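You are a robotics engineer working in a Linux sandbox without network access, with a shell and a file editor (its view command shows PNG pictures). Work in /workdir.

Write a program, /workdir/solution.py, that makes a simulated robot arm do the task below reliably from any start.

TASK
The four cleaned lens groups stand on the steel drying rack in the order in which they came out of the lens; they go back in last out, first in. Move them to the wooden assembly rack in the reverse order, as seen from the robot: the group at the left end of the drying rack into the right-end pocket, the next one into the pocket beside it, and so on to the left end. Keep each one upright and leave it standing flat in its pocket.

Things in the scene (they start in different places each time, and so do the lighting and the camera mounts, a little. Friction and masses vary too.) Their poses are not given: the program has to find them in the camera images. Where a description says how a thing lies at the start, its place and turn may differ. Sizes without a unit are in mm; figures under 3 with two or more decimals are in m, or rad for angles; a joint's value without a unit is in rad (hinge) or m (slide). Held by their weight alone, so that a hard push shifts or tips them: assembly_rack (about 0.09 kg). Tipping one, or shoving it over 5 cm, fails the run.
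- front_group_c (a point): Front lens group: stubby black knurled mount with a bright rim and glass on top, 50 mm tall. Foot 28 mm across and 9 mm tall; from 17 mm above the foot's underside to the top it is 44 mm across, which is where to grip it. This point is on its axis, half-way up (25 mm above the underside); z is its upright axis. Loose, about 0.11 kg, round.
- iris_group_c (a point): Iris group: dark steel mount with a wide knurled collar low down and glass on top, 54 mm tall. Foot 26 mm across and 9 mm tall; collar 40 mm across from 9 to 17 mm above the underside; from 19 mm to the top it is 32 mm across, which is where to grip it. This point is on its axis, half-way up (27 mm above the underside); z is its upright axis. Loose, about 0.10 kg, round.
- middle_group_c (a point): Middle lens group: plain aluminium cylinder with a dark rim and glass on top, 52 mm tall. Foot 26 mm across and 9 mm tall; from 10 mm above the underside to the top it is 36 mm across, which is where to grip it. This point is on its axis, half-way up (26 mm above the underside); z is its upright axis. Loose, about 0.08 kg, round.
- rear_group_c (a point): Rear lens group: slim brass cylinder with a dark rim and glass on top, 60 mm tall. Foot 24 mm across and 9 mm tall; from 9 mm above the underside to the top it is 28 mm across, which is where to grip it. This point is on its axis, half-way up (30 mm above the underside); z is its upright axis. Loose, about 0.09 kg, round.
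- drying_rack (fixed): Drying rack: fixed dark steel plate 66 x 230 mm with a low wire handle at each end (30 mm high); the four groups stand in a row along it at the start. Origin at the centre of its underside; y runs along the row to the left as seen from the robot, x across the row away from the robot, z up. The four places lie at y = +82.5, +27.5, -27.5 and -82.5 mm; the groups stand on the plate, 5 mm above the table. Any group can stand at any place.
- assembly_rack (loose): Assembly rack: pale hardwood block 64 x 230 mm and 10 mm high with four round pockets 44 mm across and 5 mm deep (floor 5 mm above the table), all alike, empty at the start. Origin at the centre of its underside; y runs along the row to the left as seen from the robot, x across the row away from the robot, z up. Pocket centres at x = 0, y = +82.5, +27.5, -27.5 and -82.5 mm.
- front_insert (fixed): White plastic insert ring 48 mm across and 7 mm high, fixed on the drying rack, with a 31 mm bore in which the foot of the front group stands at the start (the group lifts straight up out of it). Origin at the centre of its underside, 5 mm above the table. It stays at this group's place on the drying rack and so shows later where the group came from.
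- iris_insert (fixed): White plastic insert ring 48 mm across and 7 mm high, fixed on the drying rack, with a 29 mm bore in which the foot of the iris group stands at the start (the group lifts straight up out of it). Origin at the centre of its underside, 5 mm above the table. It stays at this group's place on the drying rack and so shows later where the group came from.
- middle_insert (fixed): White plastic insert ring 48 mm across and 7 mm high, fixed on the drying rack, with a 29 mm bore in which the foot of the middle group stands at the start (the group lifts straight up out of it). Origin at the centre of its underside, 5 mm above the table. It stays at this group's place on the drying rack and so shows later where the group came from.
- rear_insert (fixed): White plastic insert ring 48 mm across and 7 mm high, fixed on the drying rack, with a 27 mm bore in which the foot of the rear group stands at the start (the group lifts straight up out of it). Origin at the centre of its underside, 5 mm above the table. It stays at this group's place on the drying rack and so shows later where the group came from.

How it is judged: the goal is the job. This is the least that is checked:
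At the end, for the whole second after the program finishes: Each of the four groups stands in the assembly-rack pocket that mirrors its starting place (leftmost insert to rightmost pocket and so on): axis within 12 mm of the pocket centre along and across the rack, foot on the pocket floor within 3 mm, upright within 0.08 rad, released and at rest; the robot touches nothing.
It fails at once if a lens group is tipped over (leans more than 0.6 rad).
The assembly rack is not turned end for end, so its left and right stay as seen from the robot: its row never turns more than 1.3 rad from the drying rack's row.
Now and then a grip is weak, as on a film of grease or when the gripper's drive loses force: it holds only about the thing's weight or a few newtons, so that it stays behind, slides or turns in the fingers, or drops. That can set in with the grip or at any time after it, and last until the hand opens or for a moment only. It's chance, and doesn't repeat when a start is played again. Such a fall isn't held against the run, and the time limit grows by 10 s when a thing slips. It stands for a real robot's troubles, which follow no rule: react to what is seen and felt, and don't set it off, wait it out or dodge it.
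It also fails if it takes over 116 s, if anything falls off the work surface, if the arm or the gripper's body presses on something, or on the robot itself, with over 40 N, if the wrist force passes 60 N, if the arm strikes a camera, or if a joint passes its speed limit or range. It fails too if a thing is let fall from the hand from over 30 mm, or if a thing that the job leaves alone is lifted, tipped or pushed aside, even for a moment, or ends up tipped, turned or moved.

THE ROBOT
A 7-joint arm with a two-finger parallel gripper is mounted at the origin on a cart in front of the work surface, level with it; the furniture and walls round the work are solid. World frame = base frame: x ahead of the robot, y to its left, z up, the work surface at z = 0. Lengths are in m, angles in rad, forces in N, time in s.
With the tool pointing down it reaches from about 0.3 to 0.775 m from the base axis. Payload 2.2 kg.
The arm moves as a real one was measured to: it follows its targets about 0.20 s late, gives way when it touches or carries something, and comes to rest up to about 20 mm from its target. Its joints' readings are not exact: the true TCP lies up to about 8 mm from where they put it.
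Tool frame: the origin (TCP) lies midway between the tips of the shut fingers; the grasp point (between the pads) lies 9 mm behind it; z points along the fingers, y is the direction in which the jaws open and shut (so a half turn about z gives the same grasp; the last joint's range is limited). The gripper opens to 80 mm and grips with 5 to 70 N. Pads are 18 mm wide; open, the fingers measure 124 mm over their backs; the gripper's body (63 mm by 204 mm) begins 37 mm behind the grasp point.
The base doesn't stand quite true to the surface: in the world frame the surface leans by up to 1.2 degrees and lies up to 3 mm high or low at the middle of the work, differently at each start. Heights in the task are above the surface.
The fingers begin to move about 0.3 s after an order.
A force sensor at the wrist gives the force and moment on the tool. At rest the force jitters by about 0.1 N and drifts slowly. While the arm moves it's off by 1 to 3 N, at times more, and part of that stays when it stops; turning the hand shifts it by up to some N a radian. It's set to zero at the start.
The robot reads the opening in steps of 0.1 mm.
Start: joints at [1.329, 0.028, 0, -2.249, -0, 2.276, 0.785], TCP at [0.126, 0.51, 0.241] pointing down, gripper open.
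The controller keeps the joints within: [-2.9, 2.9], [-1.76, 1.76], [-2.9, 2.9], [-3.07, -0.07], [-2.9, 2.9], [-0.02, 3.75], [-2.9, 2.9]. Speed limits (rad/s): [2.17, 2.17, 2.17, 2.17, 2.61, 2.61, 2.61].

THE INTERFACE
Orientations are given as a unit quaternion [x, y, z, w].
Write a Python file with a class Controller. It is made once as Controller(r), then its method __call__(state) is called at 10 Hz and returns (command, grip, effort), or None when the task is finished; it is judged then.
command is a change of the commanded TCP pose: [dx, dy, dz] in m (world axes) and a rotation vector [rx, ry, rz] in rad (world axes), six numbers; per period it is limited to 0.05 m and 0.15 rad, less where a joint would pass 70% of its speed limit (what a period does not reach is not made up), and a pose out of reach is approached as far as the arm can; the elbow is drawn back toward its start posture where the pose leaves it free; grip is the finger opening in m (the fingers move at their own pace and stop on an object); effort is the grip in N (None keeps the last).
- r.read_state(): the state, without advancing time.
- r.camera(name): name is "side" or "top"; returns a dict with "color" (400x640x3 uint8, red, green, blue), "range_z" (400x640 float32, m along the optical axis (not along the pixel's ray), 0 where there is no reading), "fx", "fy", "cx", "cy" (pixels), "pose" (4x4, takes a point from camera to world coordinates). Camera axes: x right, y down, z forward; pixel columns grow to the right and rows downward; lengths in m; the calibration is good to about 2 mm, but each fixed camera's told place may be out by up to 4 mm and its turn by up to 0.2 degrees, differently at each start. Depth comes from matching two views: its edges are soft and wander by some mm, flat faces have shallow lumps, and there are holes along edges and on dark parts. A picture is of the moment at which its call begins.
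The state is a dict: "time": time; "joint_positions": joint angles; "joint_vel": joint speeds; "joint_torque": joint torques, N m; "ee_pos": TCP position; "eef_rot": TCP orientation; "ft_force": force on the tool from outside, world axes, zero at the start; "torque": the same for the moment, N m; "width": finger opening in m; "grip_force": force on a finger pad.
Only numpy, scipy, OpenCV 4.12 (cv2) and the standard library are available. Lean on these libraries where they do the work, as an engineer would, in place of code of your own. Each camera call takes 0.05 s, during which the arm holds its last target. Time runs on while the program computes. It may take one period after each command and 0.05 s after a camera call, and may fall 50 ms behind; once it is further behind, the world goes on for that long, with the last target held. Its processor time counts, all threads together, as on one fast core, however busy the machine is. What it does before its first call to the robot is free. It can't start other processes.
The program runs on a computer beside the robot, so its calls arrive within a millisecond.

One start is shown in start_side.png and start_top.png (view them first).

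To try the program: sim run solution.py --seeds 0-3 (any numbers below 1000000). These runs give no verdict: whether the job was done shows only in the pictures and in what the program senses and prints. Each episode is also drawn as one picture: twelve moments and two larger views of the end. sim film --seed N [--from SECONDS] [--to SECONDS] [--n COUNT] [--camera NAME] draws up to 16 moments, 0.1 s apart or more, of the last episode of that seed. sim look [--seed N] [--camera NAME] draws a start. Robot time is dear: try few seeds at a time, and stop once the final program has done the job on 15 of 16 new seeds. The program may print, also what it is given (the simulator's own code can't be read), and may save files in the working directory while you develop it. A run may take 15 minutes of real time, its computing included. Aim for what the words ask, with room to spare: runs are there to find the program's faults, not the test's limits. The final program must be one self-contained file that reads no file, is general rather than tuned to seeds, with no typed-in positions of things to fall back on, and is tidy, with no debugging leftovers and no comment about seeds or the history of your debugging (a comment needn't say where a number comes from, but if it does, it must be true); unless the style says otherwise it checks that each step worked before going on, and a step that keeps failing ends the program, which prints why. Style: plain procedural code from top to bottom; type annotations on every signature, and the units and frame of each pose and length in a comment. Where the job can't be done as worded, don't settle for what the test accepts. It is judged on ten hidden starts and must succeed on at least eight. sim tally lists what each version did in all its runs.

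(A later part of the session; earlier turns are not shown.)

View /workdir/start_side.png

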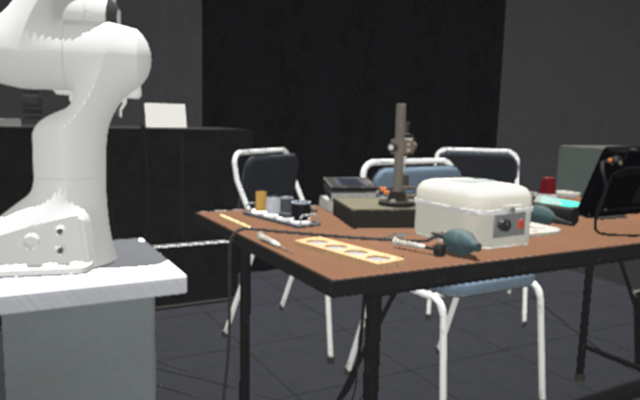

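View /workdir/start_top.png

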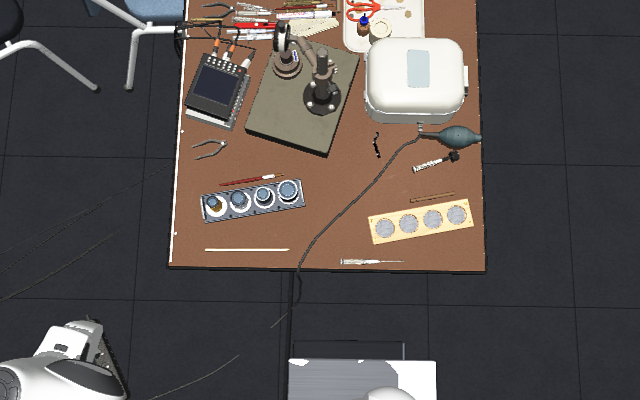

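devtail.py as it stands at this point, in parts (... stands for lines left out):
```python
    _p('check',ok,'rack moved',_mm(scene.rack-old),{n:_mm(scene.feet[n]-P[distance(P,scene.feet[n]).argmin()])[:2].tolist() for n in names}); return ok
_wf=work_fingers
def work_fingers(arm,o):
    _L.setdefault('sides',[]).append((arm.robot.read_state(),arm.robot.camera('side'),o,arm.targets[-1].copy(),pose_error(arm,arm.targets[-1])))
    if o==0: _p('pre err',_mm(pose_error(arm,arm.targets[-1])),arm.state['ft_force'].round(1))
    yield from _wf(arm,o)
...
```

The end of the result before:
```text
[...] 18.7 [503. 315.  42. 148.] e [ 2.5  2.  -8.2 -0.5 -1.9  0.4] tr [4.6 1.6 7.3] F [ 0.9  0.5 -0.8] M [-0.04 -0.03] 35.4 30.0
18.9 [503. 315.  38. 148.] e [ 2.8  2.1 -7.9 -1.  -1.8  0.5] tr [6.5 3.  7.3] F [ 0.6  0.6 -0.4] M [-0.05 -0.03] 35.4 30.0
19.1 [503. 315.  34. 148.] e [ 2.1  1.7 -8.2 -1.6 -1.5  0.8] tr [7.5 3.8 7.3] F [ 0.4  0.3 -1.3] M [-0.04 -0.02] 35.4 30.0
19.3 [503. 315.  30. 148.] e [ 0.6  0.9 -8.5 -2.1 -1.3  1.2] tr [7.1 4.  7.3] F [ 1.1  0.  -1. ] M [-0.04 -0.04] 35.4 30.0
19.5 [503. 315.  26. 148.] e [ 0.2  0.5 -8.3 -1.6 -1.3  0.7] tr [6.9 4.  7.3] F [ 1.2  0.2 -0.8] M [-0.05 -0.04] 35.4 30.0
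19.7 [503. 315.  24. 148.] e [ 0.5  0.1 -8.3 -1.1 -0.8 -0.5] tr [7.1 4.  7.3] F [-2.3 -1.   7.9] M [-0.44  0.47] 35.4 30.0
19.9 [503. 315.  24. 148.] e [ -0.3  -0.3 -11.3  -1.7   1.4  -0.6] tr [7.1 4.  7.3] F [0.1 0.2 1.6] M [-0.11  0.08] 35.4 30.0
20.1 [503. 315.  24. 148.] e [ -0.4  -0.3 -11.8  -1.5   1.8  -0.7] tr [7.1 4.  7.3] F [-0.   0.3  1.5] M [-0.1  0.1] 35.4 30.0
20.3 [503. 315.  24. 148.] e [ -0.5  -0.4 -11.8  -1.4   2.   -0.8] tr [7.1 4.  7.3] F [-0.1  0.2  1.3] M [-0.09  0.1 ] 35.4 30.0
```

```bash
cd /workdir; cat > sv.py <<'E'
import pickle,sys,numpy as np,cv2
rows=[]
for f in sys.argv[1:]:
    L=pickle.load(open(f,'rb'));ims=[]
    for st,c,o,t,e in L['sides'][:8]:
        q=np.linalg.inv(c['pose'])@np.r_[st['ee_pos'],1];u,v=int(q[0]/q[2]*c['fx']+c['cx']),int(q[1]/q[2]*c['fy']+c['cy'])
        im=(255*(c['color'][v-34:v+30,u-28:u+28,::-1]/255.)**.7).astype(np.uint8)
        ims.append(cv2.resize(im,None,fx=4,fy=4,interpolation=cv2.INTER_CUBIC))
    while len(ims)<8: ims.append(ims[0]*0)
    rows.append(np.hstack(ims))
cv2.imwrite('a.png',np.vstack(rows))
E
python3 sv.py data/r15122_1490.pkl data/r15106_1488.pkl data/r15094_1489.pkl data/r15096_1497.pkl
```

View /workdir/a.png

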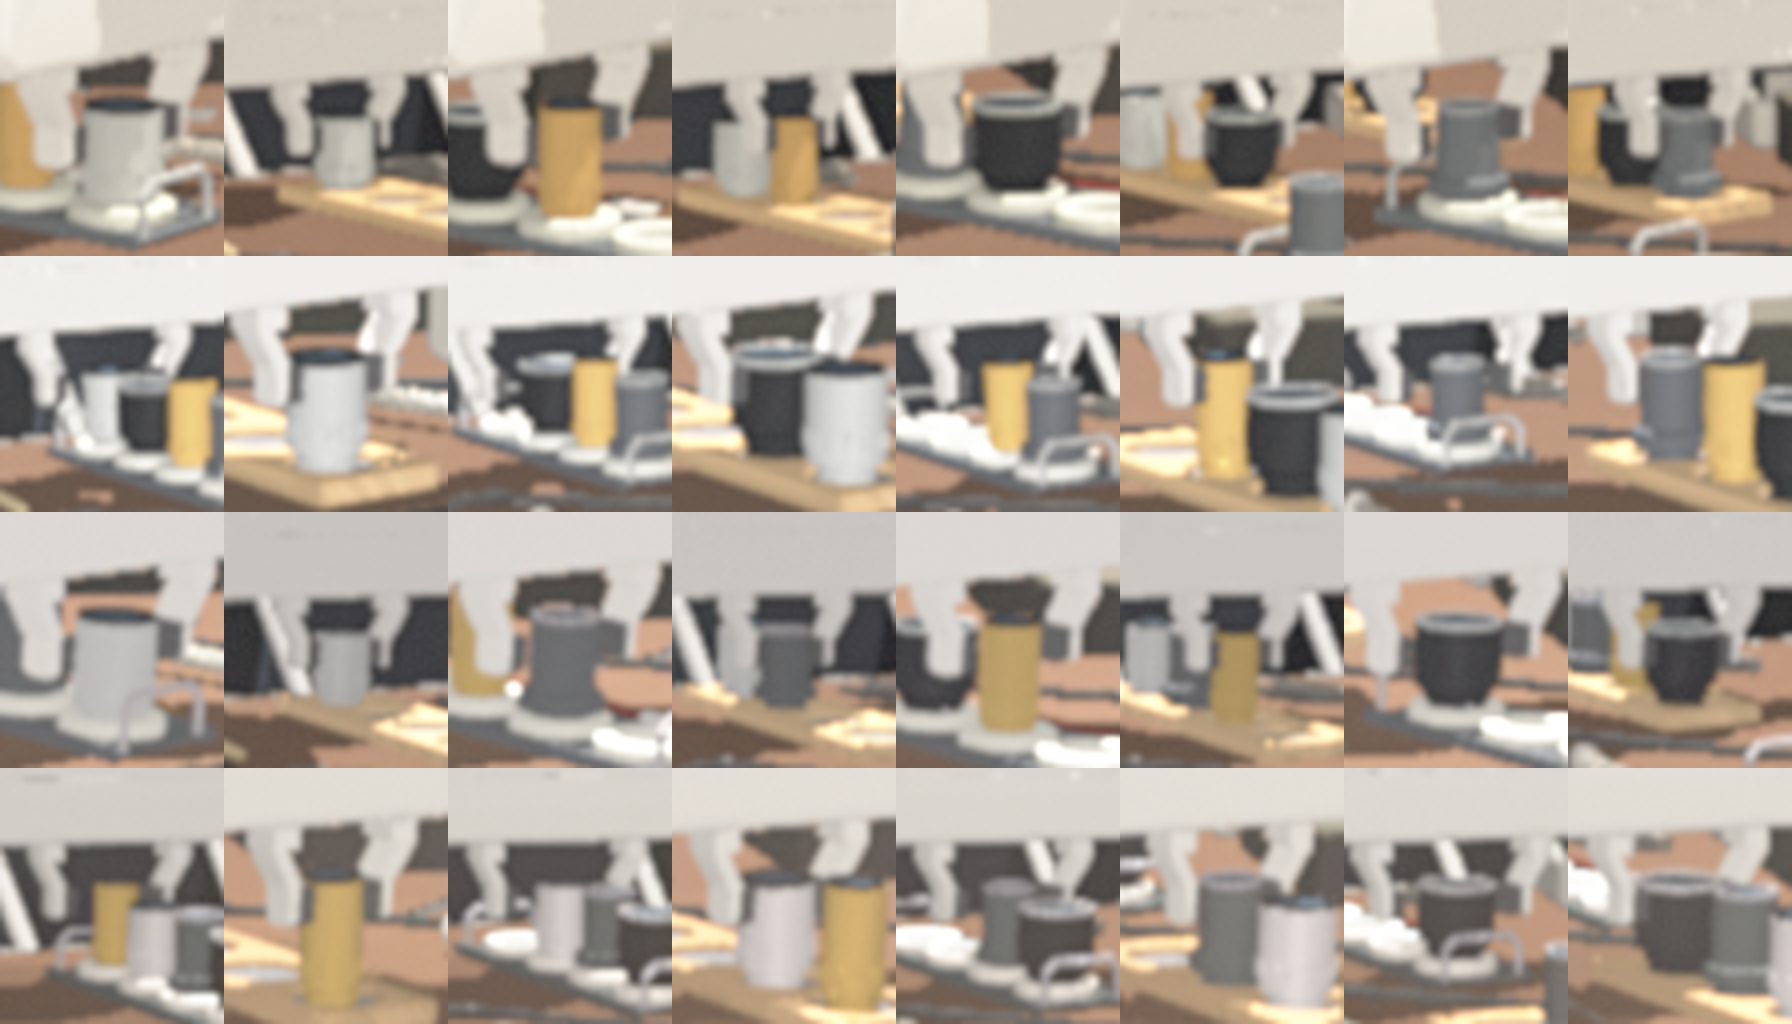

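```bash
cd /workdir; cat > solution.py <<'E'
"""Move four lens groups from the drying rack to the assembly rack, in reverse order.

The top camera finds the table, the groups and the pockets. It also sights the dark cap
on the wrist, which ties the arm's readings to what the camera sees. Each group is
carried low, round the others, and set down by touch; the camera then checks it.
A group that slips is looked for and picked up again.

Units are m, rad, N and s. Unless a comment says otherwise, positions are in the table
frame: the world frame as the top camera sees it, levelled so that the table is z = 0.
A "pose" is [x, y, z, yaw] in that frame; a hand at yaw 0 points down and opens along x.
A group's "foot" is the centre of its underside.
"""
from collections import Counter, deque
from collections.abc import Generator
from dataclasses import dataclass, field
from typing import Any, NamedTuple

import cv2
import numpy as np
from numpy.typing import ArrayLike
from scipy import ndimage, sparse
from scipy.optimize import least_squares
from scipy.sparse.csgraph import dijkstra
from scipy.spatial.transform import Rotation

Array = np.ndarray
View = dict[str, Any]  # a picture; its "pose" and "points" (m) are in the table frame
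Command = tuple[Array, float, float]  # TCP step (m, rad, world axes), opening (m), grip (N)
Steps = Generator[Command, None, Any]  # yields one command each period


class Group(NamedTuple):
    diameter: float  # m, where it is gripped
    height: float  # m, underside to top
    bright_rim: bool


# The things.
GROUPS = {
    "front": Group(0.044, 0.050, True),
    "iris": Group(0.032, 0.054, True),
    "middle": Group(0.036, 0.052, False),
    "rear": Group(0.028, 0.060, False),
}
PLACES = np.array([0.0825, 0.0275, -0.0275, -0.0825])  # m, rack frame y, left to right
HANDLES = [[x, y, 0] for x in (-0.025, 0, 0.025) for y in (-0.11, 0.11)]  # m, drying rack frame
RACK_HALF = np.array([0.032, 0.115])  # m, assembly rack frame x and y
POCKET_RADIUS = 0.022  # m
FLOOR = 0.005  # m above the table: drying plate and pocket floors
RACK_TOP = 0.010  # m above the table
WORK_CENTRE = np.array([0.5, 0.0, 0.0])  # m, middle of the area that is searched
WORK_HALF = (0.2, 0.48)  # m, its half size in x and y
MAP_STEP = 0.005  # m, cell of the route map over that area

# The robot.
PERIOD = 0.1  # s
HAND_DOWN = Rotation.from_matrix([[0, 1, 0], [1, 0, 0], [0, 0, -1]])  # tool to table at yaw 0
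LAG_WEIGHTS = [0.25, 0.35, 0.25, 0.15]  # the arm trails this mix of its last targets, oldest first
TRIM_LIMIT = np.repeat([0.03, 0.1], 3)  # m, rad: most that is added to a target against friction
# The wrist frame is the tool frame with the last joint at pi/4.
CAP_CENTRE = np.array([0.0042, 0.0035, -0.2937])  # m, wrist frame: where the cap's middle is seen
CAP_SLOPE = 0.2  # m of z per m of x, wrist frame
CAP_RADIUS = 0.0333  # m
CAP_DOME = 0.002  # m by which the cap's middle stands above its rim

# The handling.
GRIP_FORCE = 30.0  # N
GRIP_DEPTH = 0.020  # m from a group's top down to the TCP
JAW_GAP = 0.012  # m between each open finger and the group
CARRY_HEIGHT = 0.034  # m, table to the carried foot: a group that slides still clears the racks
TRAVEL_HEIGHT = 0.090  # m, table to the TCP of the empty hand
TRAVEL_SPEED, CARRY_SPEED, LIFT_SPEED, TOUCH_SPEED = 0.35, 0.12, 0.07, 0.02  # m/s
TOUCH_FORCE = 2.5  # N that show a group has been set down
BUMP_FORCE = 18.0  # N that show the hand has run into something
MAX_TRIES = 5  # picks of each group


class Failure(Exception):
    """The job can't go on."""


class Setback(Failure):
    """A step went wrong, and the hand can safely open and try again."""


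@dataclass
class Arm:
    robot: Any
    state: dict[str, Any]
    table: Array = field(default_factory=lambda: np.eye(4))  # m, table frame to world frame
    targets: deque = field(default_factory=lambda: deque(maxlen=len(LAG_WEIGHTS)))  # last poses
    sent_position: Array = field(default_factory=lambda: np.zeros(3))  # m, commanded TCP
    sent_rotation: Rotation = field(default_factory=Rotation.identity)  # commanded tool to table
    trim: Array = field(default_factory=lambda: np.zeros(6))  # m, rad: added to the target
    last_error: Array = field(default_factory=lambda: np.zeros(6))  # m, rad: tracking error
    sightings: list[Array] = field(default_factory=list)  # m: TCP as read, then seen minus read
    opening: float = 0.08  # m
    held: str | None = None


@dataclass
class Scene:
    feet: dict[str, Array]  # m
    drying: Array  # pose of the drying rack, at the height of its plate
    rack: Array  # pose of the assembly rack, at the height of its pocket floors
    ground: Array  # cost of carrying over each cell of the route map; 1 on open, bare table


# ---------------------------------------------------------------- geometry

def turn(yaw: float) -> Rotation:
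    """Rotation by yaw (rad) about z."""
    return Rotation.from_euler("z", yaw)


def grid(half: ArrayLike, step: float) -> Array:
    """Points (m) at z = 0, step (m) apart, out to half = (x, y) (m) from the origin."""
    axes = [np.arange(-round(h / step), round(h / step) + 1) * step for h in half]
    x, y = np.meshgrid(*axes, indexing="ij")
    return np.dstack([x, y, np.zeros_like(x)])


def places(rack: Array) -> Array:
    """The four places (m) of a rack at this pose, left to right."""
    return rack[:3] + PLACES[:, None] * turn(rack[3]).apply([0, 1, 0])


def distance(points: Array, point: Array) -> Array:
    """Horizontal distance (m) of points (m) from a point (m)."""
    return np.linalg.norm(points[..., :2] - point[:2], axis=-1)


# ---------------------------------------------------------------- vision

def look(arm: Arm) -> View:
    """Take a top picture, and the robot's state of the same moment."""
    arm.state = arm.robot.read_state()
    view = dict(arm.robot.camera("top"))
    view["pose"] = np.linalg.inv(arm.table) @ view["pose"]
    depth = np.where(view["range_z"] > 0, view["range_z"], np.nan)  # m
    row, col = np.indices(depth.shape)
    x, y = (col - view["cx"]) / view["fx"] * depth, (row - view["cy"]) / view["fy"] * depth
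    view["points"] = np.dstack([x, y, depth]) @ view["pose"][:3, :3].T + view["pose"][:3, 3]
    return view


def sample(view: View, image: Array, points: Array) -> Array:
    """The image's values where a 2-D array of points (m) appears in it."""
    local = (points - view["pose"][:3, 3]) @ view["pose"][:3, :3]  # m, camera frame
    pixels = local[..., :2] / local[..., 2:] * [view["fx"], view["fy"]] + [view["cx"], view["cy"]]
    return cv2.remap(image.astype(np.float32), pixels.astype(np.float32), None, cv2.INTER_LINEAR)


def find_table(view: View) -> Array:
    """Transform (m) from the table frame to the world frame, from a view in the world frame."""
    points = view["points"].reshape(-1, 3)
    points = points[(abs(points - WORK_CENTRE) < [*WORK_HALF, 0.025]).all(axis=1)][::5]
    if len(points) < 1000:
        raise Failure("the table is not in view")
    plane = least_squares(lambda p: points[:, :2] @ p[:2] + p[2] - points[:, 2], np.zeros(3),
                          loss="cauchy", f_scale=0.003).x
    table = np.eye(4)
    table[:3, :3] = Rotation.align_vectors([-plane[0], -plane[1], 1], [0, 0, 1])[0].as_matrix()
    table[2, 3] = plane[2]
    return table


def match_group(view: View, name: str, near: Array, half: ArrayLike) -> tuple[Array, Array]:
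    """Feet (m) within half = (x, y) (m) of near (m), and how well a group's top fits each.

    The top is a set of rings: glass, darker edge of the glass, rim.
    """
    group = GROUPS[name]
    reach = group.diameter / 2 + 0.002  # m, radius of the pattern
    glass = group.diameter / 2 - 0.0037  # m, radius of the glass
    radius = np.linalg.norm(grid((reach, reach), 0.001), axis=2, keepdims=True)  # m
    rings = [radius < 0.74 * glass, radius < glass, radius < glass + 0.003]
    shades = [[1, 0], [1, -0.35], [0, 0.6] if group.bright_rim else [0.4, -0.8]]  # blue, bright
    pattern = ndimage.gaussian_filter(np.select(rings, shades).astype(np.float32), (1, 1, 0))
    top = near + [0, 0, group.height]  # m
    colour = sample(view, view["color"], top + grid(np.add(half, reach), 0.001))
    red, green, blue = cv2.split(np.log(10 + colour))
    image = np.dstack([np.clip(5 * (blue - red), 0, 1), green])
    mask = (radius < reach).astype(np.uint8)
    score = cv2.matchTemplate(image, pattern, cv2.TM_CCOEFF_NORMED, mask=mask)
    shifts = grid(half, 0.001)  # m
    wrong_height = abs(sample(view, view["points"][..., 2], top + shifts) - top[2]) > 0.02
    return near + shifts, np.where(np.isfinite(score) & ~wrong_height & (score > 0.65), score, 0)


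def track_group(view: View, name: str, foot: Array) -> Array | None:
    """Exact foot (m) of a group, if it stands close to the given foot (m), at that height."""
    feet, score = match_group(view, name, foot, (0.015, 0.015))
    return feet.reshape(-1, 3)[score.argmax()] if score.any() else None


def find_groups(view: View) -> dict[str, Array]:
    """Feet (m) of all the groups, anywhere in the work area, taken to be at floor height."""
    scores, found = {}, {}
    for name in GROUPS:
        feet, scores[name] = match_group(view, name, WORK_CENTRE + [0, 0, FLOOR], WORK_HALF)
    while scores:
        name = max(scores, key=lambda name: scores[name].max())
        if not scores[name].any():
            raise Failure(f"the {name} group is not seen standing anywhere")
        found[name] = feet.reshape(-1, 3)[scores.pop(name).argmax()]
        for score in scores.values():
            score[distance(feet, found[name]) < 0.025] = 0
    return found


def match_rack(view: View, near: Array, half: ArrayLike, yaws: Array,
               step: float) -> tuple[float, Array]:
    """Best score and pose of the assembly rack within half (m) of near (m), to step (m)."""
    reach = np.round((RACK_HALF + 0.008) / step) * step  # m, half size of the pattern
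    cells = grid(reach, step)  # m, rack frame
    pocket = np.any([distance(cells, at) < POCKET_RADIUS for at in places(np.zeros(4))], axis=0)
    wood = (abs(cells[..., :2]) < RACK_HALF).all(axis=2)
    shades = [[180, 0], [230, 180]]  # bright, yellow
    pattern = np.select([pocket[..., None], wood[..., None]], shades, [100, 90]).astype(np.float32)
    _, green, blue = cv2.split(view["color"].astype(np.float32))
    image = np.dstack([green, 3 * (green - blue)])
    centre = np.r_[near[:2], (FLOOR + RACK_TOP) / 2]  # m
    window, shifts = grid(half + reach, step), grid(half, step).reshape(-1, 3)  # m, rack frame
    matches = []
    for yaw in yaws:
        axes = turn(yaw).as_matrix()
        patch = sample(view, image, centre + window @ axes.T)
        score = cv2.matchTemplate(patch, pattern, cv2.TM_CCOEFF_NORMED)
        position = centre + axes @ shifts[score.argmax()]  # m
        matches.append((score.max(), np.r_[position[:2], FLOOR, yaw]))
    return max(matches, key=lambda match: match[0])


def track_rack(view: View, rack: Array) -> Array | None:
    """Exact pose of the assembly rack, if it is close to the given pose."""
    yaws = rack[3] + np.linspace(-0.06, 0.06, 21)  # rad
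    score, found = match_rack(view, rack, (0.012, 0.012), yaws, 0.001)
    return found if score > 0.4 and distance(found, rack) < 0.011 else None


def find_rack(view: View) -> Array:
    """Pose of the assembly rack, anywhere in the work area."""
    _, rough = match_rack(view, WORK_CENTRE, (0.36, 0.44), np.linspace(-0.8, 0.8, 21), 0.004)
    rack = track_rack(view, rough)
    if rack is None:
        raise Failure("the assembly rack is not seen")
    return rack


def fit_row(feet: Array) -> Array:
    """Pose of the drying rack from the four feet (m) on it, left to right."""
    along = PLACES @ feet
    rack = np.r_[feet.mean(axis=0), np.arctan2(-along[0], along[1])]
    if np.linalg.norm(places(rack) - feet, axis=1).max() > 0.006:
        raise Failure("the groups do not stand in the drying rack's row")
    return rack


def find_cap(view: View, expected: Array, axes: Array) -> Array | None:
    """Seen minus expected (m) position of the wrist's cap; axes turns wrist into table frame.

    Depth gives its height, and the step from dark to white round its rim gives its place.
    """
    angles = np.linspace(0, 2 * np.pi, 60, endpoint=False)  # rad
    spokes = np.c_[np.cos(angles), np.sin(angles)]
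    radii = CAP_RADIUS + np.arange(-0.015, 0.015, 0.0004)  # m
    plane = np.array([[1, 0, CAP_SLOPE], [0, 1, 0]]) @ axes.T  # the cap's x and y, table frame
    centre = expected.copy()
    for _ in range(2):
        local = (view["points"] - centre) @ axes  # m, wrist axes
        rise = CAP_SLOPE * local[..., 0] - local[..., 2]  # m
        on_cap = (np.hypot(local[..., 0], local[..., 1]) < 0.022) & (abs(rise) < 0.02)
        if on_cap.sum() < 50:
            return None
        centre -= np.median(rise[on_cap]) * axes[:, 2]
        points = centre + CAP_DOME * axes[:, 2] + spokes[:, None] * radii[:, None] @ plane
        slopes = np.gradient(sample(view, view["color"].min(axis=2), points), axis=1)
        rim = (spokes * radii[slopes.argmax(axis=1), None])[slopes.max(axis=1) > 6]  # m, wrist axes
        if len(rim) < 20:
            return None
        fit = least_squares(lambda shift: distance(rim, shift) - CAP_RADIUS, np.zeros(2),
                            loss="cauchy", f_scale=0.001)
        centre += fit.x @ plane
    return centre - expected if (abs(fit.fun) < 0.0015).sum() >= 20 else None


# ---------------------------------------------------------------- routes

def map_cells() -> Array:
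    """Centres (m) of the cells of the route map."""
    return WORK_CENTRE + grid(WORK_HALF, MAP_STEP)


def nearness(gap: Array, margin: float) -> Array:
    """1 at no gap (m), falling smoothly to 0 at the margin (m)."""
    return np.clip(1 - gap / margin, 0, 1) ** 2


def map_ground(view: View, drying: Array) -> Array:
    """Cost of each cell, raised near clutter, the table's edge and what is tall beside the rack."""
    cells = map_cells()
    points = view["points"].reshape(-1, 3)
    index = (points[:, :2] - cells[0, 0, :2]) / MAP_STEP + 0.5
    used = ((index >= 0) & (index < cells.shape[:2])).all(axis=1) & (distance(points, drying) > 0.13)
    height = np.zeros(cells.shape[:2])  # m
    np.maximum.at(height, tuple(index[used].astype(int).T), points[used, 2])
    level = sample(view, np.nan_to_num(view["points"][..., 2], nan=-1), cells)  # m
    table = ndimage.binary_fill_holes(ndimage.median_filter(level, 3) > -0.03)
    colour = np.log1p(sample(view, view["color"], cells))
    clutter = abs(colour - np.median(colour[table], axis=0)).max(axis=2) > 0.3
    hazards = [(clutter, 0.025, 5), (~table, 0.05, 40),  # where, margin (m), cost
               (height > 0.025, 0.06, 300), (height > 0.075, 0.13, 300)]
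    cost = np.ones(cells.shape[:2])
    for where, margin, weight in hazards:
        if where.any():
            cost += weight * nearness(ndimage.distance_transform_edt(~where) * MAP_STEP, margin)
    return cost


def route_costs(scene: Scene, name: str) -> Array:
    """Cost of carrying a group over each cell, with the other groups and the handles added."""
    cells = map_cells()
    handles = scene.drying[:3] + turn(scene.drying[3]).apply(HANDLES)  # m
    others = [foot for other, foot in scene.feet.items() if other != name]  # m
    to_handle = np.min([distance(cells, point) for point in handles], axis=0)  # m
    to_group = np.min([distance(cells, foot) for foot in others], axis=0)  # m
    return (scene.ground + 200 * nearness(to_handle, 0.045)
            + 200 * nearness(to_group, 0.085) + 20000 * nearness(to_group, 0.058))


def plan_route(scene: Scene, name: str, goal: Array) -> Array:
    """Cheapest way (x, y in m) for a group from where it stands to the goal (m)."""
    cost = route_costs(scene, name)
    number = np.arange(cost.size).reshape(cost.shape)
    links = [(number[:-1], number[1:]), (number[:, :-1], number[:, 1:]),
             (number[:-1, :-1], number[1:, 1:]), (number[:-1, 1:], number[1:, :-1])]
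    first, second = (np.concatenate([link[end].ravel() for link in links]) for end in (0, 1))
    cells, cost = map_cells().reshape(-1, 3)[:, :2], cost.ravel()
    weights = (cost[first] + cost[second]) * np.linalg.norm(cells[first] - cells[second], axis=1)
    graph = sparse.csr_matrix((weights, (first, second)), shape=(cost.size, cost.size))
    _, onward = dijkstra(graph, directed=False, indices=distance(cells, goal).argmin(),
                         return_predecessors=True)
    route = [distance(cells, scene.feet[name]).argmin()]
    while onward[route[-1]] >= 0:
        route.append(onward[route[-1]])
    return np.vstack([cells[route[1:-1]], goal[:2]])


def on_bare_table(scene: Scene, foot: Array) -> bool:
    """Whether there is nothing round this foot (m) for a group to stand or lean on."""
    return bool(scene.ground.flat[distance(map_cells(), foot).argmin()] < 1.1)


def stands_upright(scene: Scene, name: str) -> bool:
    """Whether a group is where it can't be leaning: in an insert or on bare table."""
    foot = scene.feet[name]
    return bool(distance(places(scene.drying), foot).min() < 0.003) or on_bare_table(scene, foot)


def resting_place(scene: Scene, name: str) -> Array:
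    """Nearest spot (m) of open, bare table on which to stand a group."""
    cells = map_cells()
    cost = ndimage.maximum_filter(route_costs(scene, name), 5)
    return cells.reshape(-1, 3)[(cost + distance(cells, scene.feet[name])).argmin()]


def pose_above(scene: Scene, name: str) -> Array:
    """Pose of the empty hand over a group: jaws across the nearer rack, as far as room allows."""
    foot = scene.feet[name]
    square = min(scene.drying, scene.rack, key=lambda rack: distance(rack, foot))[3]  # rad
    others = np.array([place for other, place in scene.feet.items() if other != name])  # m
    reach = GROUPS[name].diameter / 2 + JAW_GAP + 0.010  # m, axis to the middle of a finger
    for yaw in square + np.array(sorted(np.linspace(-1.4, 1.4, 15), key=abs)):
        fingers = foot + turn(yaw).apply([[reach, 0, 0], [-reach, 0, 0]])  # m
        if min(distance(others, finger).min() for finger in fingers) > 0.044:
            return np.r_[foot[:2], TRAVEL_HEIGHT, yaw]
    raise Failure(f"there is no room for the fingers round the {name} group")


# ---------------------------------------------------------------- motion

def read_hand(arm: Arm) -> tuple[Array, Rotation]:
    """TCP position (m) and orientation (tool to table) by the joint readings."""
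    axes = arm.table[:3, :3]
    position = (arm.state["ee_pos"] - arm.table[:3, 3]) @ axes
    return position, Rotation.from_matrix(axes.T) * Rotation.from_quat(arm.state["eef_rot"])


def reading_error(arm: Arm) -> Array:
    """Seen minus read TCP position (m) here, from the sightings made nearby."""
    if not arm.sightings:
        return np.zeros(3)
    sightings = np.array(arm.sightings)
    weights = 1 / (distance(sightings, read_hand(arm)[0]) ** 2 + 0.04 ** 2)
    return np.average(sightings[:, 3:], axis=0, weights=weights)


def pose_error(arm: Arm, pose: Array) -> Array:
    """Shift (m) and rotation vector (rad) from where the hand is to a pose."""
    position, rotation = read_hand(arm)
    twist = turn(pose[3]) * HAND_DOWN * rotation.inv()
    return np.r_[pose[:3] - position - reading_error(arm), twist.as_rotvec()]


def hand_height(arm: Arm) -> float:
    """Height (m) of the TCP above the table."""
    return read_hand(arm)[0][2] + reading_error(arm)[2]


def tick(arm: Arm, pose: Array, feedback: ArrayLike = 1) -> Steps:
    """Aim at a pose for one period; feedback (0 or 1 for each of six axes) trims the error out."""
    error = pose_error(arm, np.average(arm.targets, axis=0, weights=LAG_WEIGHTS))
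    arm.trim += np.multiply(feedback, 0.28 * error + 0.5 * (error - arm.last_error))  # PI control
    arm.trim, arm.last_error = np.clip(arm.trim, -TRIM_LIMIT, TRIM_LIMIT), error
    position = pose[:3] - reading_error(arm) + arm.trim[:3]  # m
    rotation = Rotation.from_rotvec(arm.trim[3:]) * turn(pose[3]) * HAND_DOWN
    step = np.array([position - arm.sent_position, (rotation * arm.sent_rotation.inv()).as_rotvec()])
    arm.sent_position, arm.sent_rotation = position, rotation
    arm.targets.append(pose.copy())
    yield (step @ arm.table[:3, :3].T).ravel(), arm.opening, GRIP_FORCE
    if arm.held and arm.state["width"] < GROUPS[arm.held].diameter - 0.003:
        raise Setback(f"the {arm.held} group slipped out of the fingers")


def check_force(arm: Arm) -> None:
    """Break off if the hand presses on something."""
    if np.linalg.norm(arm.state["ft_force"]) > BUMP_FORCE:
        raise (Failure if arm.held else Setback)("the hand ran into something")


def move(arm: Arm, poses: Array, speed: float, guarded: bool = True) -> Steps:
    """Go through poses at a speed (m/s) and at most 1 rad/s, with the ends and corners eased."""
    poses = np.vstack([arm.targets[-1], poses])
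    durations = np.linalg.norm(np.diff(poses, axis=0) / [speed, speed, speed, 1], axis=1)  # s
    times = np.r_[0, np.cumsum(durations)]  # s
    ticks = np.arange(-PERIOD, times[-1] + 3 * PERIOD, PERIOD)  # s
    path = np.column_stack([np.interp(ticks, times, column) for column in poses.T])
    for pose in ndimage.uniform_filter1d(path, 5, axis=0, mode="nearest"):
        yield from tick(arm, pose)
        if guarded:
            check_force(arm)


def settle(arm: Arm, tolerance: float) -> Steps:
    """Hold the target until the hand is plumb and within tolerance (m) of it sideways."""
    was_close = False
    for _ in range(30):
        yield from tick(arm, arm.targets[-1])
        check_force(arm)
        error = pose_error(arm, arm.targets[-1])
        close = (np.hypot(*error[:2]) < tolerance and abs(error[2]) < tolerance + 0.0015
                 and np.hypot(*error[3:5]) < 0.015)
        if close and was_close:
            return
        was_close = close
    if np.linalg.norm(error[:3]) > tolerance + 0.003:
        raise Failure("the arm does not reach its target")


def travel(arm: Arm, pose: Array) -> Steps:
    """Lift the empty hand clear of the groups and swing it round the base to a pose."""
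    start = arm.targets[-1].copy()
    if start[2] < TRAVEL_HEIGHT - 0.001:
        start[2] = TRAVEL_HEIGHT
        yield from move(arm, start, 2 * LIFT_SPEED, guarded=False)
    ends = [[np.hypot(*end[:2]), np.arctan2(end[1], end[0]), *end[2:]] for end in (start, pose)]
    radius, bearing, height, yaw = np.linspace(*ends, 12).T  # m, rad, m, rad
    poses = np.c_[radius * np.cos(bearing), radius * np.sin(bearing), height, yaw]
    yield from move(arm, poses, TRAVEL_SPEED)


def sight_hand(arm: Arm) -> Steps:
    """Measure with the camera how far the hand is from where the joint readings put it."""
    for _ in range(4):
        yield from settle(arm, 0.006)
        view = look(arm)
        position, rotation = read_hand(arm)
        wrist = rotation * turn(np.pi / 4 - arm.state["joint_positions"][6])  # wrist to table
        error = find_cap(view, position + wrist.apply(CAP_CENTRE), wrist.as_matrix())  # m
        if error is not None and np.linalg.norm(error) < 0.022:
            arm.sightings.append(np.r_[position, error])
            return
    raise Failure("the camera does not find the wrist")


def work_fingers(arm: Arm, opening: float) -> Steps:
    """Send the fingers to an opening (m) and wait, the arm yielding, until they have stopped."""
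    arm.opening = opening
    widths = [arm.state["width"]]  # m
    for _ in range(25):
        yield from tick(arm, arm.targets[-1], feedback=0)
        widths.append(arm.state["width"])
        if len(widths) > 6 and np.ptp(widths[-3:]) < 0.0003:
            return


def upward_force(arm: Arm) -> Steps:
    """Rest for a moment and return the mean upward force (N) on the hand."""
    forces = []
    for _ in range(3):
        yield from tick(arm, arm.targets[-1], feedback=0)
        forces.append(arm.state["ft_force"][2])
    return np.mean(forces)


# ---------------------------------------------------------------- the job

def pick(arm: Arm, scene: Scene, name: str) -> Steps:
    """Grip a group and lift it to carrying height; return the TCP's height (m) over its foot."""
    group, foot, pose = GROUPS[name], scene.feet[name], pose_above(scene, name)
    arm.opening = group.diameter + 2 * JAW_GAP
    if np.linalg.norm(pose - arm.targets[-1]) > 0.001:
        yield from travel(arm, pose)
    yield from sight_hand(arm)
    pose[2] = foot[2] + group.height - GRIP_DEPTH
    yield from move(arm, pose, LIFT_SPEED)
    yield from settle(arm, 0.0015)
    yield from work_fingers(arm, 0.0)
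    width, force = arm.state["width"], arm.state["grip_force"]  # m, N
    if abs(width - group.diameter) > 0.0025 or force < GRIP_FORCE / 2:
        raise Setback(f"bad grip on the {name} group: {width * 1000:.1f} mm, {force:.1f} N")
    arm.held = name
    grip_height = hand_height(arm) - foot[2]
    pose[2] = CARRY_HEIGHT + grip_height
    yield from move(arm, pose, LIFT_SPEED)
    yield from settle(arm, 0.004)
    return grip_height


def carry(arm: Arm, scene: Scene, name: str, goal: Array) -> Steps:
    """Carry the held group level to over the goal (m) and line it up there."""
    route = plan_route(scene, name, goal)
    height, yaw = arm.targets[-1][2:]  # m, rad
    yaws = np.linspace(yaw, scene.rack[3], len(route) + 1)[1:]  # rad
    yield from move(arm, np.c_[route, np.full(len(route), height), yaws], CARRY_SPEED)
    yield from sight_hand(arm)
    yield from settle(arm, 0.002)


def set_down(arm: Arm, height: float) -> Steps:
    """Lower the held group until it bears; return how far (m) above height (m) the TCP stops.

    In a weak grip the group gives way instead of bearing, so the descent has a limit.
    """
    free = yield from upward_force(arm)
    pose = arm.targets[-1].copy()
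    while hand_height(arm) > height - 0.008:
        pose[2] -= TOUCH_SPEED * PERIOD
        if pose[2] < height - 0.035:
            raise Failure("the arm does not come down")
        yield from tick(arm, pose, feedback=[1, 1, 0, 1, 1, 1])
        if arm.state["ft_force"][2] - free > TOUCH_FORCE:
            if (yield from upward_force(arm)) - free > TOUCH_FORCE:
                break
    return hand_height(arm) - height


def let_go(arm: Arm, name: str) -> Steps:
    """Open the fingers clear of a group."""
    arm.held = None
    yield from work_fingers(arm, GROUPS[name].diameter + 2 * JAW_GAP)
    if arm.state["width"] < GROUPS[name].diameter + JAW_GAP:
        raise Failure("the fingers do not open")


def transfer(arm: Arm, scene: Scene, name: str, pocket: Array) -> Steps:
    """Move a group to its pocket (m); return whether it was felt to reach the pocket's floor.

    A group that may be leaning would be gripped askew, so it is stood on bare table instead.
    """
    upright = stands_upright(scene, name)
    goal = pocket if upright else resting_place(scene, name)  # m
    try:
        grip_height = yield from pick(arm, scene, name)
        yield from carry(arm, scene, name, goal)
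        early = yield from set_down(arm, goal[2] + grip_height)
        if not upright:
            raise Setback(f"the {name} group may have been leaning, so it was stood on the table")
        # Stopping higher than the rim means that the group has slid down in the fingers.
        if abs(early - (RACK_TOP - FLOOR)) < 0.002:
            raise Setback(f"the {name} group may have come down on the pocket's rim")
        scene.feet[name] = goal
        landed = True
    except Setback as setback:
        print(setback)
        landed = False
    yield from let_go(arm, name)
    return landed


def check_rack(arm: Arm, scene: Scene, names: list[str]) -> bool:
    """Update the assembly rack and the named groups; False if one is not where it was left."""
    view = look(arm)
    rack = track_rack(view, scene.rack)
    feet = {name: track_group(view, name, scene.feet[name]) for name in names}
    if rack is None or any(foot is None for foot in feet.values()):
        return False
    scene.rack = rack
    scene.feet.update(feet)
    return True


def survey(arm: Arm, scene: Scene, lookout: Array) -> Steps:
    """Withdraw to the lookout pose and find the assembly rack and every group afresh."""
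    yield from travel(arm, lookout)
    view = look(arm)
    scene.rack, scene.feet = find_rack(view), find_groups(view)
    for name, foot in scene.feet.items():
        on_table = track_group(view, name, foot * [1, 1, 0])
        if on_table is not None and on_bare_table(scene, on_table):
            scene.feet[name] = on_table


def do_job(arm: Arm) -> Steps:
    """Survey the table, then move and check one group after another."""
    arm.table = find_table(look(arm))
    view = look(arm)
    feet = find_groups(view)
    row = sorted(feet, key=lambda name: -feet[name][1])  # left to right
    drying = fit_row(np.array([feet[name] for name in row]))
    scene = Scene(feet, drying, find_rack(view), map_ground(view, drying))
    pocket = {name: index for index, name in enumerate(reversed(row))}
    order = sorted(row, key=lambda name: -distance(feet[name], scene.rack))  # far pockets first

    arm.sent_position, arm.sent_rotation = read_hand(arm)
    lookout = np.r_[arm.sent_position, (arm.sent_rotation * HAND_DOWN.inv()).as_rotvec()[2]]  # pose
    over_drying = np.r_[drying[:2], TRAVEL_HEIGHT, drying[3]]  # pose
    arm.targets.extend([lookout] * len(LAG_WEIGHTS))

    seated: list[str] = []
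    tries: Counter[str] = Counter()
    while waiting := [name for name in order if name not in seated]:
        name = waiting[0]
        tries[name] += 1
        if tries[name] > MAX_TRIES:
            raise Failure(f"the {name} group is not seated after {MAX_TRIES} tries")
        landed = yield from transfer(arm, scene, name, places(scene.rack)[pocket[name]])
        if landed:
            seated.append(name)
            yield from travel(arm, pose_above(scene, waiting[1]) if waiting[1:] else over_drying)
        if not (landed and check_rack(arm, scene, seated)):
            yield from survey(arm, scene, lookout)
        pockets = places(scene.rack)
        seated = [name for name in seated if distance(scene.feet[name], pockets[pocket[name]]) < 0.009]
    print("all four groups stand in their pockets")


class Controller:
    def __init__(self, r: Any) -> None:
        self.arm = Arm(r, r.read_state())
        self.steps = do_job(self.arm)

    def __call__(self, state: dict[str, Any]) -> Command | None:
        self.arm.state = state
        try:
            return next(self.steps, None)
        except Failure as failure:
            print(f"stopped: {failure}")
            return None
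E
python3 t3.py | cut -c1-150 | head -30; sed -i "/_L.setdefault('sides'/s/arm.robot.camera('side')/None/" devtail.py; cat solution.py devtail.py > dev.py; sim run dev.py --seeds 5-10 | grep -v -e sight -e 'pre err'
```

```text
data/p0_861.pkl ['iris', 'front', 'rear', 'middle'] [0.515 0.233 0.005 0.148] 0.9 0.77 0.23 [[0.057, 0.055, 0.055, 0.055], [0.66, 0.58, 0.43, 0.26]]
data/p10_1153.pkl ['rear', 'iris', 'front', 'middle'] [ 0.481 -0.145  0.005  0.278] 0.91 0.74 0.22 [[0.056, 0.055, 0.055, 0.055], [0.75, 0.68, 0.55, 0
data/p11_1156.pkl ['rear', 'front', 'middle', 'iris'] [ 0.402 -0.107  0.005  0.062] 0.89 0.71 0.23 [[0.057, 0.055, 0.055, 0.055], [0.69, 0.63, 0.47, 0
data/p12_1169.pkl ['front', 'iris', 'middle', 'rear'] [0.488 0.298 0.005 0.05 ] 0.92 0.71 0.22 [[0.057, 0.055, 0.055, 0.055], [0.73, 0.69, 0.54, 0.37]
data/p13_1175.pkl ['front', 'middle', 'iris', 'rear'] [0.519 0.269 0.005 0.246] 0.91 0.72 0.23 [[0.055, 0.055, 0.055, 0.055], [0.67, 0.58, 0.46, 0.29]
data/p14_1172.pkl ['front', 'iris', 'middle', 'rear'] [0.51  0.299 0.005 0.018] 0.91 0.69 0.22 [[0.055, 0.055, 0.055, 0.055], [0.72, 0.66, 0.53, 0.36]
data/p15_1204.pkl ['front', 'iris', 'middle', 'rear'] [ 0.479 -0.134  0.005  0.21 ] 0.91 0.74 0.23 [[0.057, 0.055, 0.055, 0.055], [0.71, 0.62, 0.51, 0
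data/p16_1196.pkl ['middle', 'rear', 'iris', 'front'] [0.487 0.207 0.005 0.284] 0.9 0.71 0.22 [[0.057, 0.055, 0.055, 0.055], [0.68, 0.6, 0.45, 0.28]]
data/p17_1193.pkl ['middle', 'front', 'rear', 'iris'] [ 0.464 -0.119  0.005  0.13 ] 0.88 0.72 0.22 [[0.058, 0.055, 0.055, 0.055], [0.69, 0.61, 0.48, 0
data/p18_1213.pkl ['iris', 'front', 'rear', 'middle'] [0.521 0.303 0.005 0.202] 0.92 0.73 0.22 [[0.058, 0.055, 0.055, 0.055], [0.73, 0.64, 0.54, 0.4]]
data/p19_1226.pkl ['rear', 'iris', 'front', 'middle'] [0.514 0.291 0.005 0.19 ] 0.92 0.72 0.23 [[0.057, 0.055, 0.055, 0.055], [0.73, 0.64, 0.52, 0.36]
data/p1_858.pkl ['front', 'middle', 'iris', 'rear'] [ 0.464 -0.148  0.005  0.24 ] 0.91 0.78 0.23 [[0.057, 0.055, 0.055, 0.055], [0.69, 0.57, 0.46, 0.2
data/p2_866.pkl ['front', 'rear', 'iris', 'middle'] [0.482 0.265 0.005 0.068] 0.84 0.72 0.22 [[0.055, 0.055, 0.055, 0.055], [0.71, 0.63, 0.52, 0.33]]
data/p3_863.pkl ['middle', 'front', 'rear', 'iris'] [ 0.488 -0.133  0.005  0.036] 0.9 0.72 0.23 [[0.058, 0.055, 0.055, 0.055], [0.69, 0.6, 0.48, 0.34]
data/p4_896.pkl ['rear', 'middle', 'iris', 'front'] [ 0.443 -0.109  0.005  0.068] 0.83 0.67 0.23 [[0.056, 0.055, 0.055, 0.055], [0.61, 0.52, 0.41, 0.2
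data/p5_899.pkl ['middle', 'rear', 'iris', 'front'] [0.503 0.276 0.005 0.03 ] 0.79 0.72 0.21 [[0.055, 0.055, 0.055, 0.055], [0.73, 0.62, 0.5, 0.32]]
data/p6_1122.pkl ['front', 'iris', 'rear', 'middle'] [ 0.474 -0.129  0.005  0.124] 0.9 0.72 0.24 [[0.055, 0.055, 0.055, 0.055], [0.6, 0.51, 0.4, 0.23]
data/p7_1123.pkl ['iris', 'rear', 'front', 'middle'] [0.525 0.296 0.005 0.276] 0.88 0.71 0.22 [[0.056, 0.055, 0.055, 0.055], [0.7, 0.64, 0.49, 0.35]]
data/p8_1125.pkl ['front', 'middle', 'rear', 'iris'] [0.534 0.306 0.005 0.302] 0.88 0.73 0.22 [[0.057, 0.055, 0.055, 0.055], [0.71, 0.64, 0.51, 0.35]]
data/p9_1121.pkl ['front', 'iris', 'middle', 'rear'] [ 0.492 -0.134  0.005  0.13 ] 0.7 0.72 0.23 [[0.055, 0.055, 0.055, 0.055], [0.73, 0.63, 0.52, 0.3
seed 5: ran (75.9 s, 1.05 s of it while the program computed)
  peaks (forces smoothed over 0.04 s; joint_speed as a share of its limit): {'wrist_N': 4.3, 'joint_speed': 0.36}
  printed:
    8.9 grip w 43.4 30.0 err [-0.3 -0.1  0.3 -0.4 -0.  -0. ] [-0.3 -0.4  0.3]
    21.1 down front early 0.5 err [ -0.3  -0.3 -13.5  -1.1   1.4   0.6] [-1.3 -1.6  3.6]
    24.9 check True rack moved [0. 0. 0. 0.] {'front': [1.0, 3.0]}
    27.5 grip w 31.4 30.0 err [-1.7 -0.   0.7 -6.2  2.8  1.8] [-0.4 -0.4  0.9]
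    39.4 down iris early 0.7 err [ -0.6  -0.4 -15.7  -1.6   2.3   0.1] [-1.  -1.1  3.7]
    42.9 check True rack moved [-0.  1.  0.  0.] {'front': [1.0, 2.0], 'iris': [1.0, 1.0]}
    46.9 grip w 27.4 30.0 err [-0.8  0.2  1.6 -0.6 -0.6  0.1] [-0.5 -0.7  0.7]
    56.5 down rear early -0.3 err [-1.  -0.2 -4.7 -1.8  1.8  0.5] [-1. -1.  2.]
    59.5 check True rack moved [0. 0. 0. 0.] {'front': [1.0, 2.0], 'iris': [1.0, 1.0], 'rear': [0.0, 2.0]}
    63.6 grip w 35.4 30.0 err [-0.6  0.5  1.5 -1.  -0.6 -9.3] [-0.1 -0.6  0.7]
    71.2 down middle early -0.2 err [ -0.3   0.  -12.8  -0.4   3.6   0.3] [-1.4 -1.   3.6]
    74.5 check True rack moved [1. 1. 0. 0.] {'front': [0.1, 1.0], 'iris': [0.1, -0.0], 'rear': [-1.0, 1.0], 'middle': [-2.0, 1.0]}
    all four groups stand in their pockets
    /workdir/data/r15530_1641.pkl
seed 6: ran (67.15 s, 1.1 s of it while the program computed)
  peaks (forces smoothed over 0.04 s; joint_speed as a share of its limit): {'wrist_N': 4.81, 'joint_speed': 0.37}
  printed:
    5.6 grip w 43.4 30.0 err [-0.8 -0.8  0.2 -0.1 -0.  -6. ] [-2.1 -0.4  2.8]
    16.3 down front early 1.4 err [ -0.6   0.3 -12.4   1.1   2.5   0.2] [-2.2  0.9  4.5]
    19.8 check True rack moved [ 0.1 -1.   0.   0. ] {'front': [1.9, -1.0]}
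    24.0 grip w 31.5 23.1 err [-0.7 -0.2  1.4  0.2 -0.4  0.9] [-1.5 -0.2  1.6]
    34.2 down iris early -0.4 err [ -0.6   0.3 -12.6   1.1   2.2   0. ] [-1.1  0.4  1.7]
    37.4 check True rack moved [0. 0. 0. 0.] {'front': [1.9, -1.0], 'iris': [1.0, -2.0]}
    41.2 grip w 27.4 30.0 err [-0.9 -0.4  1.7  0.6 -0.2 -0.7] [-1.1  0.4  0.8]
    50.5 down rear early 0.2 err [ -0.8   0.2 -13.2   0.9   2.9  -0. ] [-1.   0.7  1.9]
    53.4 check True rack moved [ 1.1 -0.9  0.   0. ] {'front': [0.8, -0.1], 'iris': [-0.1, -1.1], 'rear': [-1.1, -0.1]}
    55.9 grip w 35.4 30.0 err [-1.4  0.6 -0.9  5.8  1.5 -1.5] [-1.2  0.5  0.5]
    62.7 down middle early 0.2 err [-1.4 -0.  -9.2 -0.9  4.3  0.2] [-1.6  0.6  3.3]
    65.7 check True rack moved [ 0.  0.  0. -6.] {'front': [1.3, -0.1], 'iris': [0.0, -1.1], 'rear': [-1.3, -0.2], 'middle': [0.5, -0.1]}
    all four groups stand in their pockets
    /workdir/data/r15521_1643.pkl
seed 7: ran (105.37 s, 2.92 s of it while the program computed)
  peaks (forces smoothed over 0.04 s; joint_speed as a share of its limit): {'wrist_N': 7.19, 'joint_speed': 0.41}
  printed:
    7.9 grip w 35.4 30.0 err [-1.1  0.5  2.5  0.1 -1.3 -0.3] [-0.4  0.5  1.2]
    19.5 down middle early 0.9 err [ -0.5  -0.4 -11.9  -1.4   1.4  -0. ] [-0.7  0.1  1.7]
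    23.3 check True rack moved [0. 0. 0. 0.] {'middle': [1.0, 2.0]}
    26.2 grip w 43.4 30.0 err [-0.6  1.   1.2 -4.3  0.3  0.4] [-1.2  0.2  1. ]
    37.9 down front early 6.8 err [ -0.5  -0.2 -13.8  -1.2   1.5   0.2] [-1.2 -0.4  1.5]
    the front group may have come down on the pocket's rim
    41.6 survey {'front': array([519., 327.,   5.]), 'iris': array([436., -30.,   5.]), 'middle': array([504., 378.,   5.]), 'rear': array([440., -84.,   5.])} [0.526  0.2977 0.005  0.27  ]
    47.0 grip w 43.4 30.0 err [ 0.4 -0.9  0.4 -4.  -2.4 -0.4] [-0.6  0.  -0. ]
    53.4 down front early 0.3 err [-1.1 -0.3 -6.3 -0.5  3.1  0.3] [-1.6  0.   2.7]
    the front group may have been leaning, so it was stood on the table
    57.0 survey {'front': array([460., 289.,   0.]), 'iris': array([436., -30.,   5.]), 'middle': array([505., 378.,   5.]), 'rear': array([440., -84.,   5.])} [0.526  0.2977 0.005  0.27  ]
    62.4 grip w 43.4 30.0 err [ 0.  -1.4  0.8 -4.4 -2.5 -0.4] [-0.5  0.1  0.2]
    68.9 down front early -0.8 err [ -0.8   0.2 -14.2   0.8   2.4   0.5] [-1.3 -0.3  2.2]
    72.5 check True rack moved [0. 0. 0. 0.] {'middle': [1.0, 0.8], 'front': [3.0, 0.0]}
    75.5 grip w 27.4 30.0 err [-1.6  0.5  1.7 -3.8  0.5  5.3] [-1.6  0.1  1.8]
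    86.8 down rear early 0.1 err [ -0.6  -0.4 -17.1  -1.3   2.1   0. ] [-2.  -0.2  4.2]
    90.0 check True rack moved [0. 0. 0. 0.] {'middle': [1.0, 0.8], 'front': [3.0, 0.0], 'rear': [1.0, 2.0]}
    92.6 grip w 31.4 29.9 err [-0.8 -0.2  1.7 -5.7 -0.1  3.6] [-4.1  0.2  5.7]
    100.6 down iris early -0.7 err [-0.9 -0.1 -6.3  1.5  2.7 -1.2] [-1.2  0.2  1.8]
    103.9 check True rack moved [1.  0.3 0.  6. ] {'middle': [0.5, 0.6], 'front': [2.2, -0.2], 'rear': [-0.1, 1.7], 'iris': [0.6, 1.6]}
    all four groups stand in their pockets
    /workdir/data/r15564_1642.pkl
seed 8: ran (71.98 s, 1.03 s of it while the program computed)
  peaks (forces smoothed over 0.04 s; joint_speed as a share of its limit): {'wrist_N': 5.09, 'joint_speed': 0.39}
  printed:
    5.3 grip w 43.4 29.9 err [ -0.4  -1.   -0.5  -2.5  -1.2 -12.8] [ 1.  -0.3  0.5]
    17.8 down front early 0.7 err [ -0.5   0.2 -11.7   1.    2.2   0.3] [-0.3  0.8  3.5]
    21.7 check True rack moved [ 1.3 -1.8  0.   6. ] {'front': [0.2, -2.2]}
    25.9 grip w 31.4 30.0 err [-0.8 -0.4  1.6 -0.2 -0.2  0.2] [ 0.8 -0.6  1.6]
    37.1 down iris early -1.4 err [ -0.9   0.3 -15.6   1.2   3.5   0.2] [-0.  -0.1  3.7]
    40.7 check True rack moved [0. 0. 0. 0.] {'front': [0.2, -2.2], 'iris': [1.0, -3.0]}
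    43.2 grip w 35.4 29.9 err [-0.8  0.1 -1.6  2.6  2.  12.2] [ 1.1 -0.5  0.5]
    53.9 down middle early 0.1 err [ -0.7   0.1 -13.1   0.8   2.3   0. ] [ 0.  -0.1  2.1]
    57.1 check True rack moved [ 0.1 -1.   0.   0. ] {'front': [0.1, -1.2], 'iris': [0.9, -2.0], 'middle': [-0.1, 1.0]}
    59.6 grip w 27.4 30.0 err [-1.3  0.1 -0.3  7.8  4.6 -5.2] [ 1.1 -0.6  1.4]
    67.3 down rear early 1.0 err [ -1.2   0.1 -10.   -0.7   4.1  -3.5] [-0.1 -0.   4.5]
    70.5 check True rack moved [ 0.  0.  0. -6.] {'front': [0.6, -1.2], 'iris': [1.0, -2.0], 'middle': [-0.3, 1.0], 'rear': [-0.5, -1.1]}
    all four groups stand in their pockets
    /workdir/data/r15540_1640.pkl
seed 9: ran (72.24 s, 1.09 s of it while the program computed)
  peaks (forces smoothed over 0.04 s; joint_speed as a share of its limit): {'wrist_N': 4.31, 'joint_speed': 0.36}
  printed:
    7.9 grip w 31.4 30.0 err [-0.6  1.4  2.1  0.6 -0.6  0.4] [-0.4  0.8  1.5]
    19.6 down iris early 0.5 err [ -0.4  -0.2 -11.5  -1.2   1.3  -0. ] [-0.7 -0.6  3.1]
    23.5 check True rack moved [-0.3  1.   0.   0. ] {'iris': [0.3, 2.0]}
    25.9 grip w 27.4 30.0 err [-1.4  0.1  0.7 -4.9  1.9 -3.9] [-0.7  0.4  0.9]
    37.0 down rear early 1.4 err [ -0.5  -0.4 -10.4  -1.3   1.6   0. ] [-0.7  0.1  1.4]
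    40.5 check True rack moved [0. 0. 0. 0.] {'iris': [0.3, 2.0], 'rear': [-1.0, 2.0]}
    43.4 grip w 35.4 30.0 err [-1.3  0.3  1.1 -3.4  0.7  3.7] [-0.3  0.4 -0.2]
    53.5 down middle early 2.6 err [ -0.4  -0.2 -15.6  -1.    1.6   0.1] [-1.2 -0.2  3. ]
    56.8 check True rack moved [0. 0. 0. 0.] {'iris': [0.3, 2.0], 'rear': [-1.0, 2.0], 'middle': [-1.0, 2.0]}
    59.3 grip w 43.4 30.0 err [-0.8 -0.1  1.6 -4.  -0.2  0.7] [-0.2  0.7  0.4]
    67.5 down front early 0.6 err [-0.6  0.1 -7.6  1.6  1.3 -0.1] [-1.9  0.3  2.6]
    70.8 check True rack moved [-0.3  1.   0.   0. ] {'iris': [0.6, 1.1], 'rear': [-0.7, 1.0], 'middle': [-0.7, 1.0], 'front': [1.3, 2.0]}
    all four groups stand in their pockets
    /workdir/data/r15612_1677.pkl
seed 10: ran (72.17 s, 1.12 s of it while the program computed)
  peaks (forces smoothed over 0.04 s; joint_speed as a share of its limit): {'wrist_N': 7.3, 'joint_speed': 0.37}
  printed:
    5.4 grip w 27.4 30.0 err [ 0.1 -0.8  0.7  0.3 -0.2 -3.8] [-0.9 -0.4  0.8]
    17.9 down rear early 0.4 err [ -0.6   0.2 -11.4   1.3   2.8   0.3] [-1.3 -0.1  3.9]
    21.8 check True rack moved [ 0.3 -1.   0.   0. ] {'rear': [0.7, -0.0]}
    25.8 grip w 31.4 29.9 err [-0.6 -0.6  1.2 -0.1  0.   0.2] [-0.4 -0.9  1.1]
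    36.1 down iris early 0.7 err [ -0.7   0.3 -11.7   0.3   2.8  -3.8] [-1.5  0.4  5. ]
    39.7 check True rack moved [0. 0. 0. 6.] {'rear': [0.2, -0.2], 'iris': [1.8, -2.0]}
    42.3 grip w 43.4 30.0 err [-1.4  0.2 -0.1  7.3  2.7 -2.2] [-4.6 -2.6  5.1]
    53.1 down front early -0.7 err [ -0.3   0.1 -14.3   0.5   1.5   0.3] [-1.5  0.1  3.4]
    56.4 check True rack moved [ 1.   0.3  0.  -6. ] {'rear': [-0.2, -0.3], 'iris': [1.0, -2.3], 'front': [-0.1, -1.3]}
    59.0 grip w 35.4 29.9 err [-1.5 -0.5 -0.3  5.   2.1 -3.5] [-0.9 -0.5  1.1]
    67.3 down middle early -3.9 err [ -0.8   0.5 -13.1  -0.8   3.5  -1. ] [-1.7 -0.8  6.6]
    70.7 check True rack moved [ 0.3 -1.   0.   0. ] {'rear': [-0.5, 0.6], 'iris': [0.8, -1.3], 'front': [-0.4, -0.4], 'middle': [-0.3, -0.0]}
    all four groups stand in their pockets
    /workdir/data/r15614_1685.pkl
seed 5 drawn, picture: /workdir/pics/film_33_5.png
seed 6 drawn, picture: /workdir/pics/film_33_6.png
seed 7 drawn, picture: /workdir/pics/film_33_7.png
seed 8 drawn, picture: /workdir/pics/film_33_8.png
seed 9 drawn, picture: /workdir/pics/film_33_9.png
seed 10 drawn, picture: /workdir/pics/film_33_10.png
6 run
```

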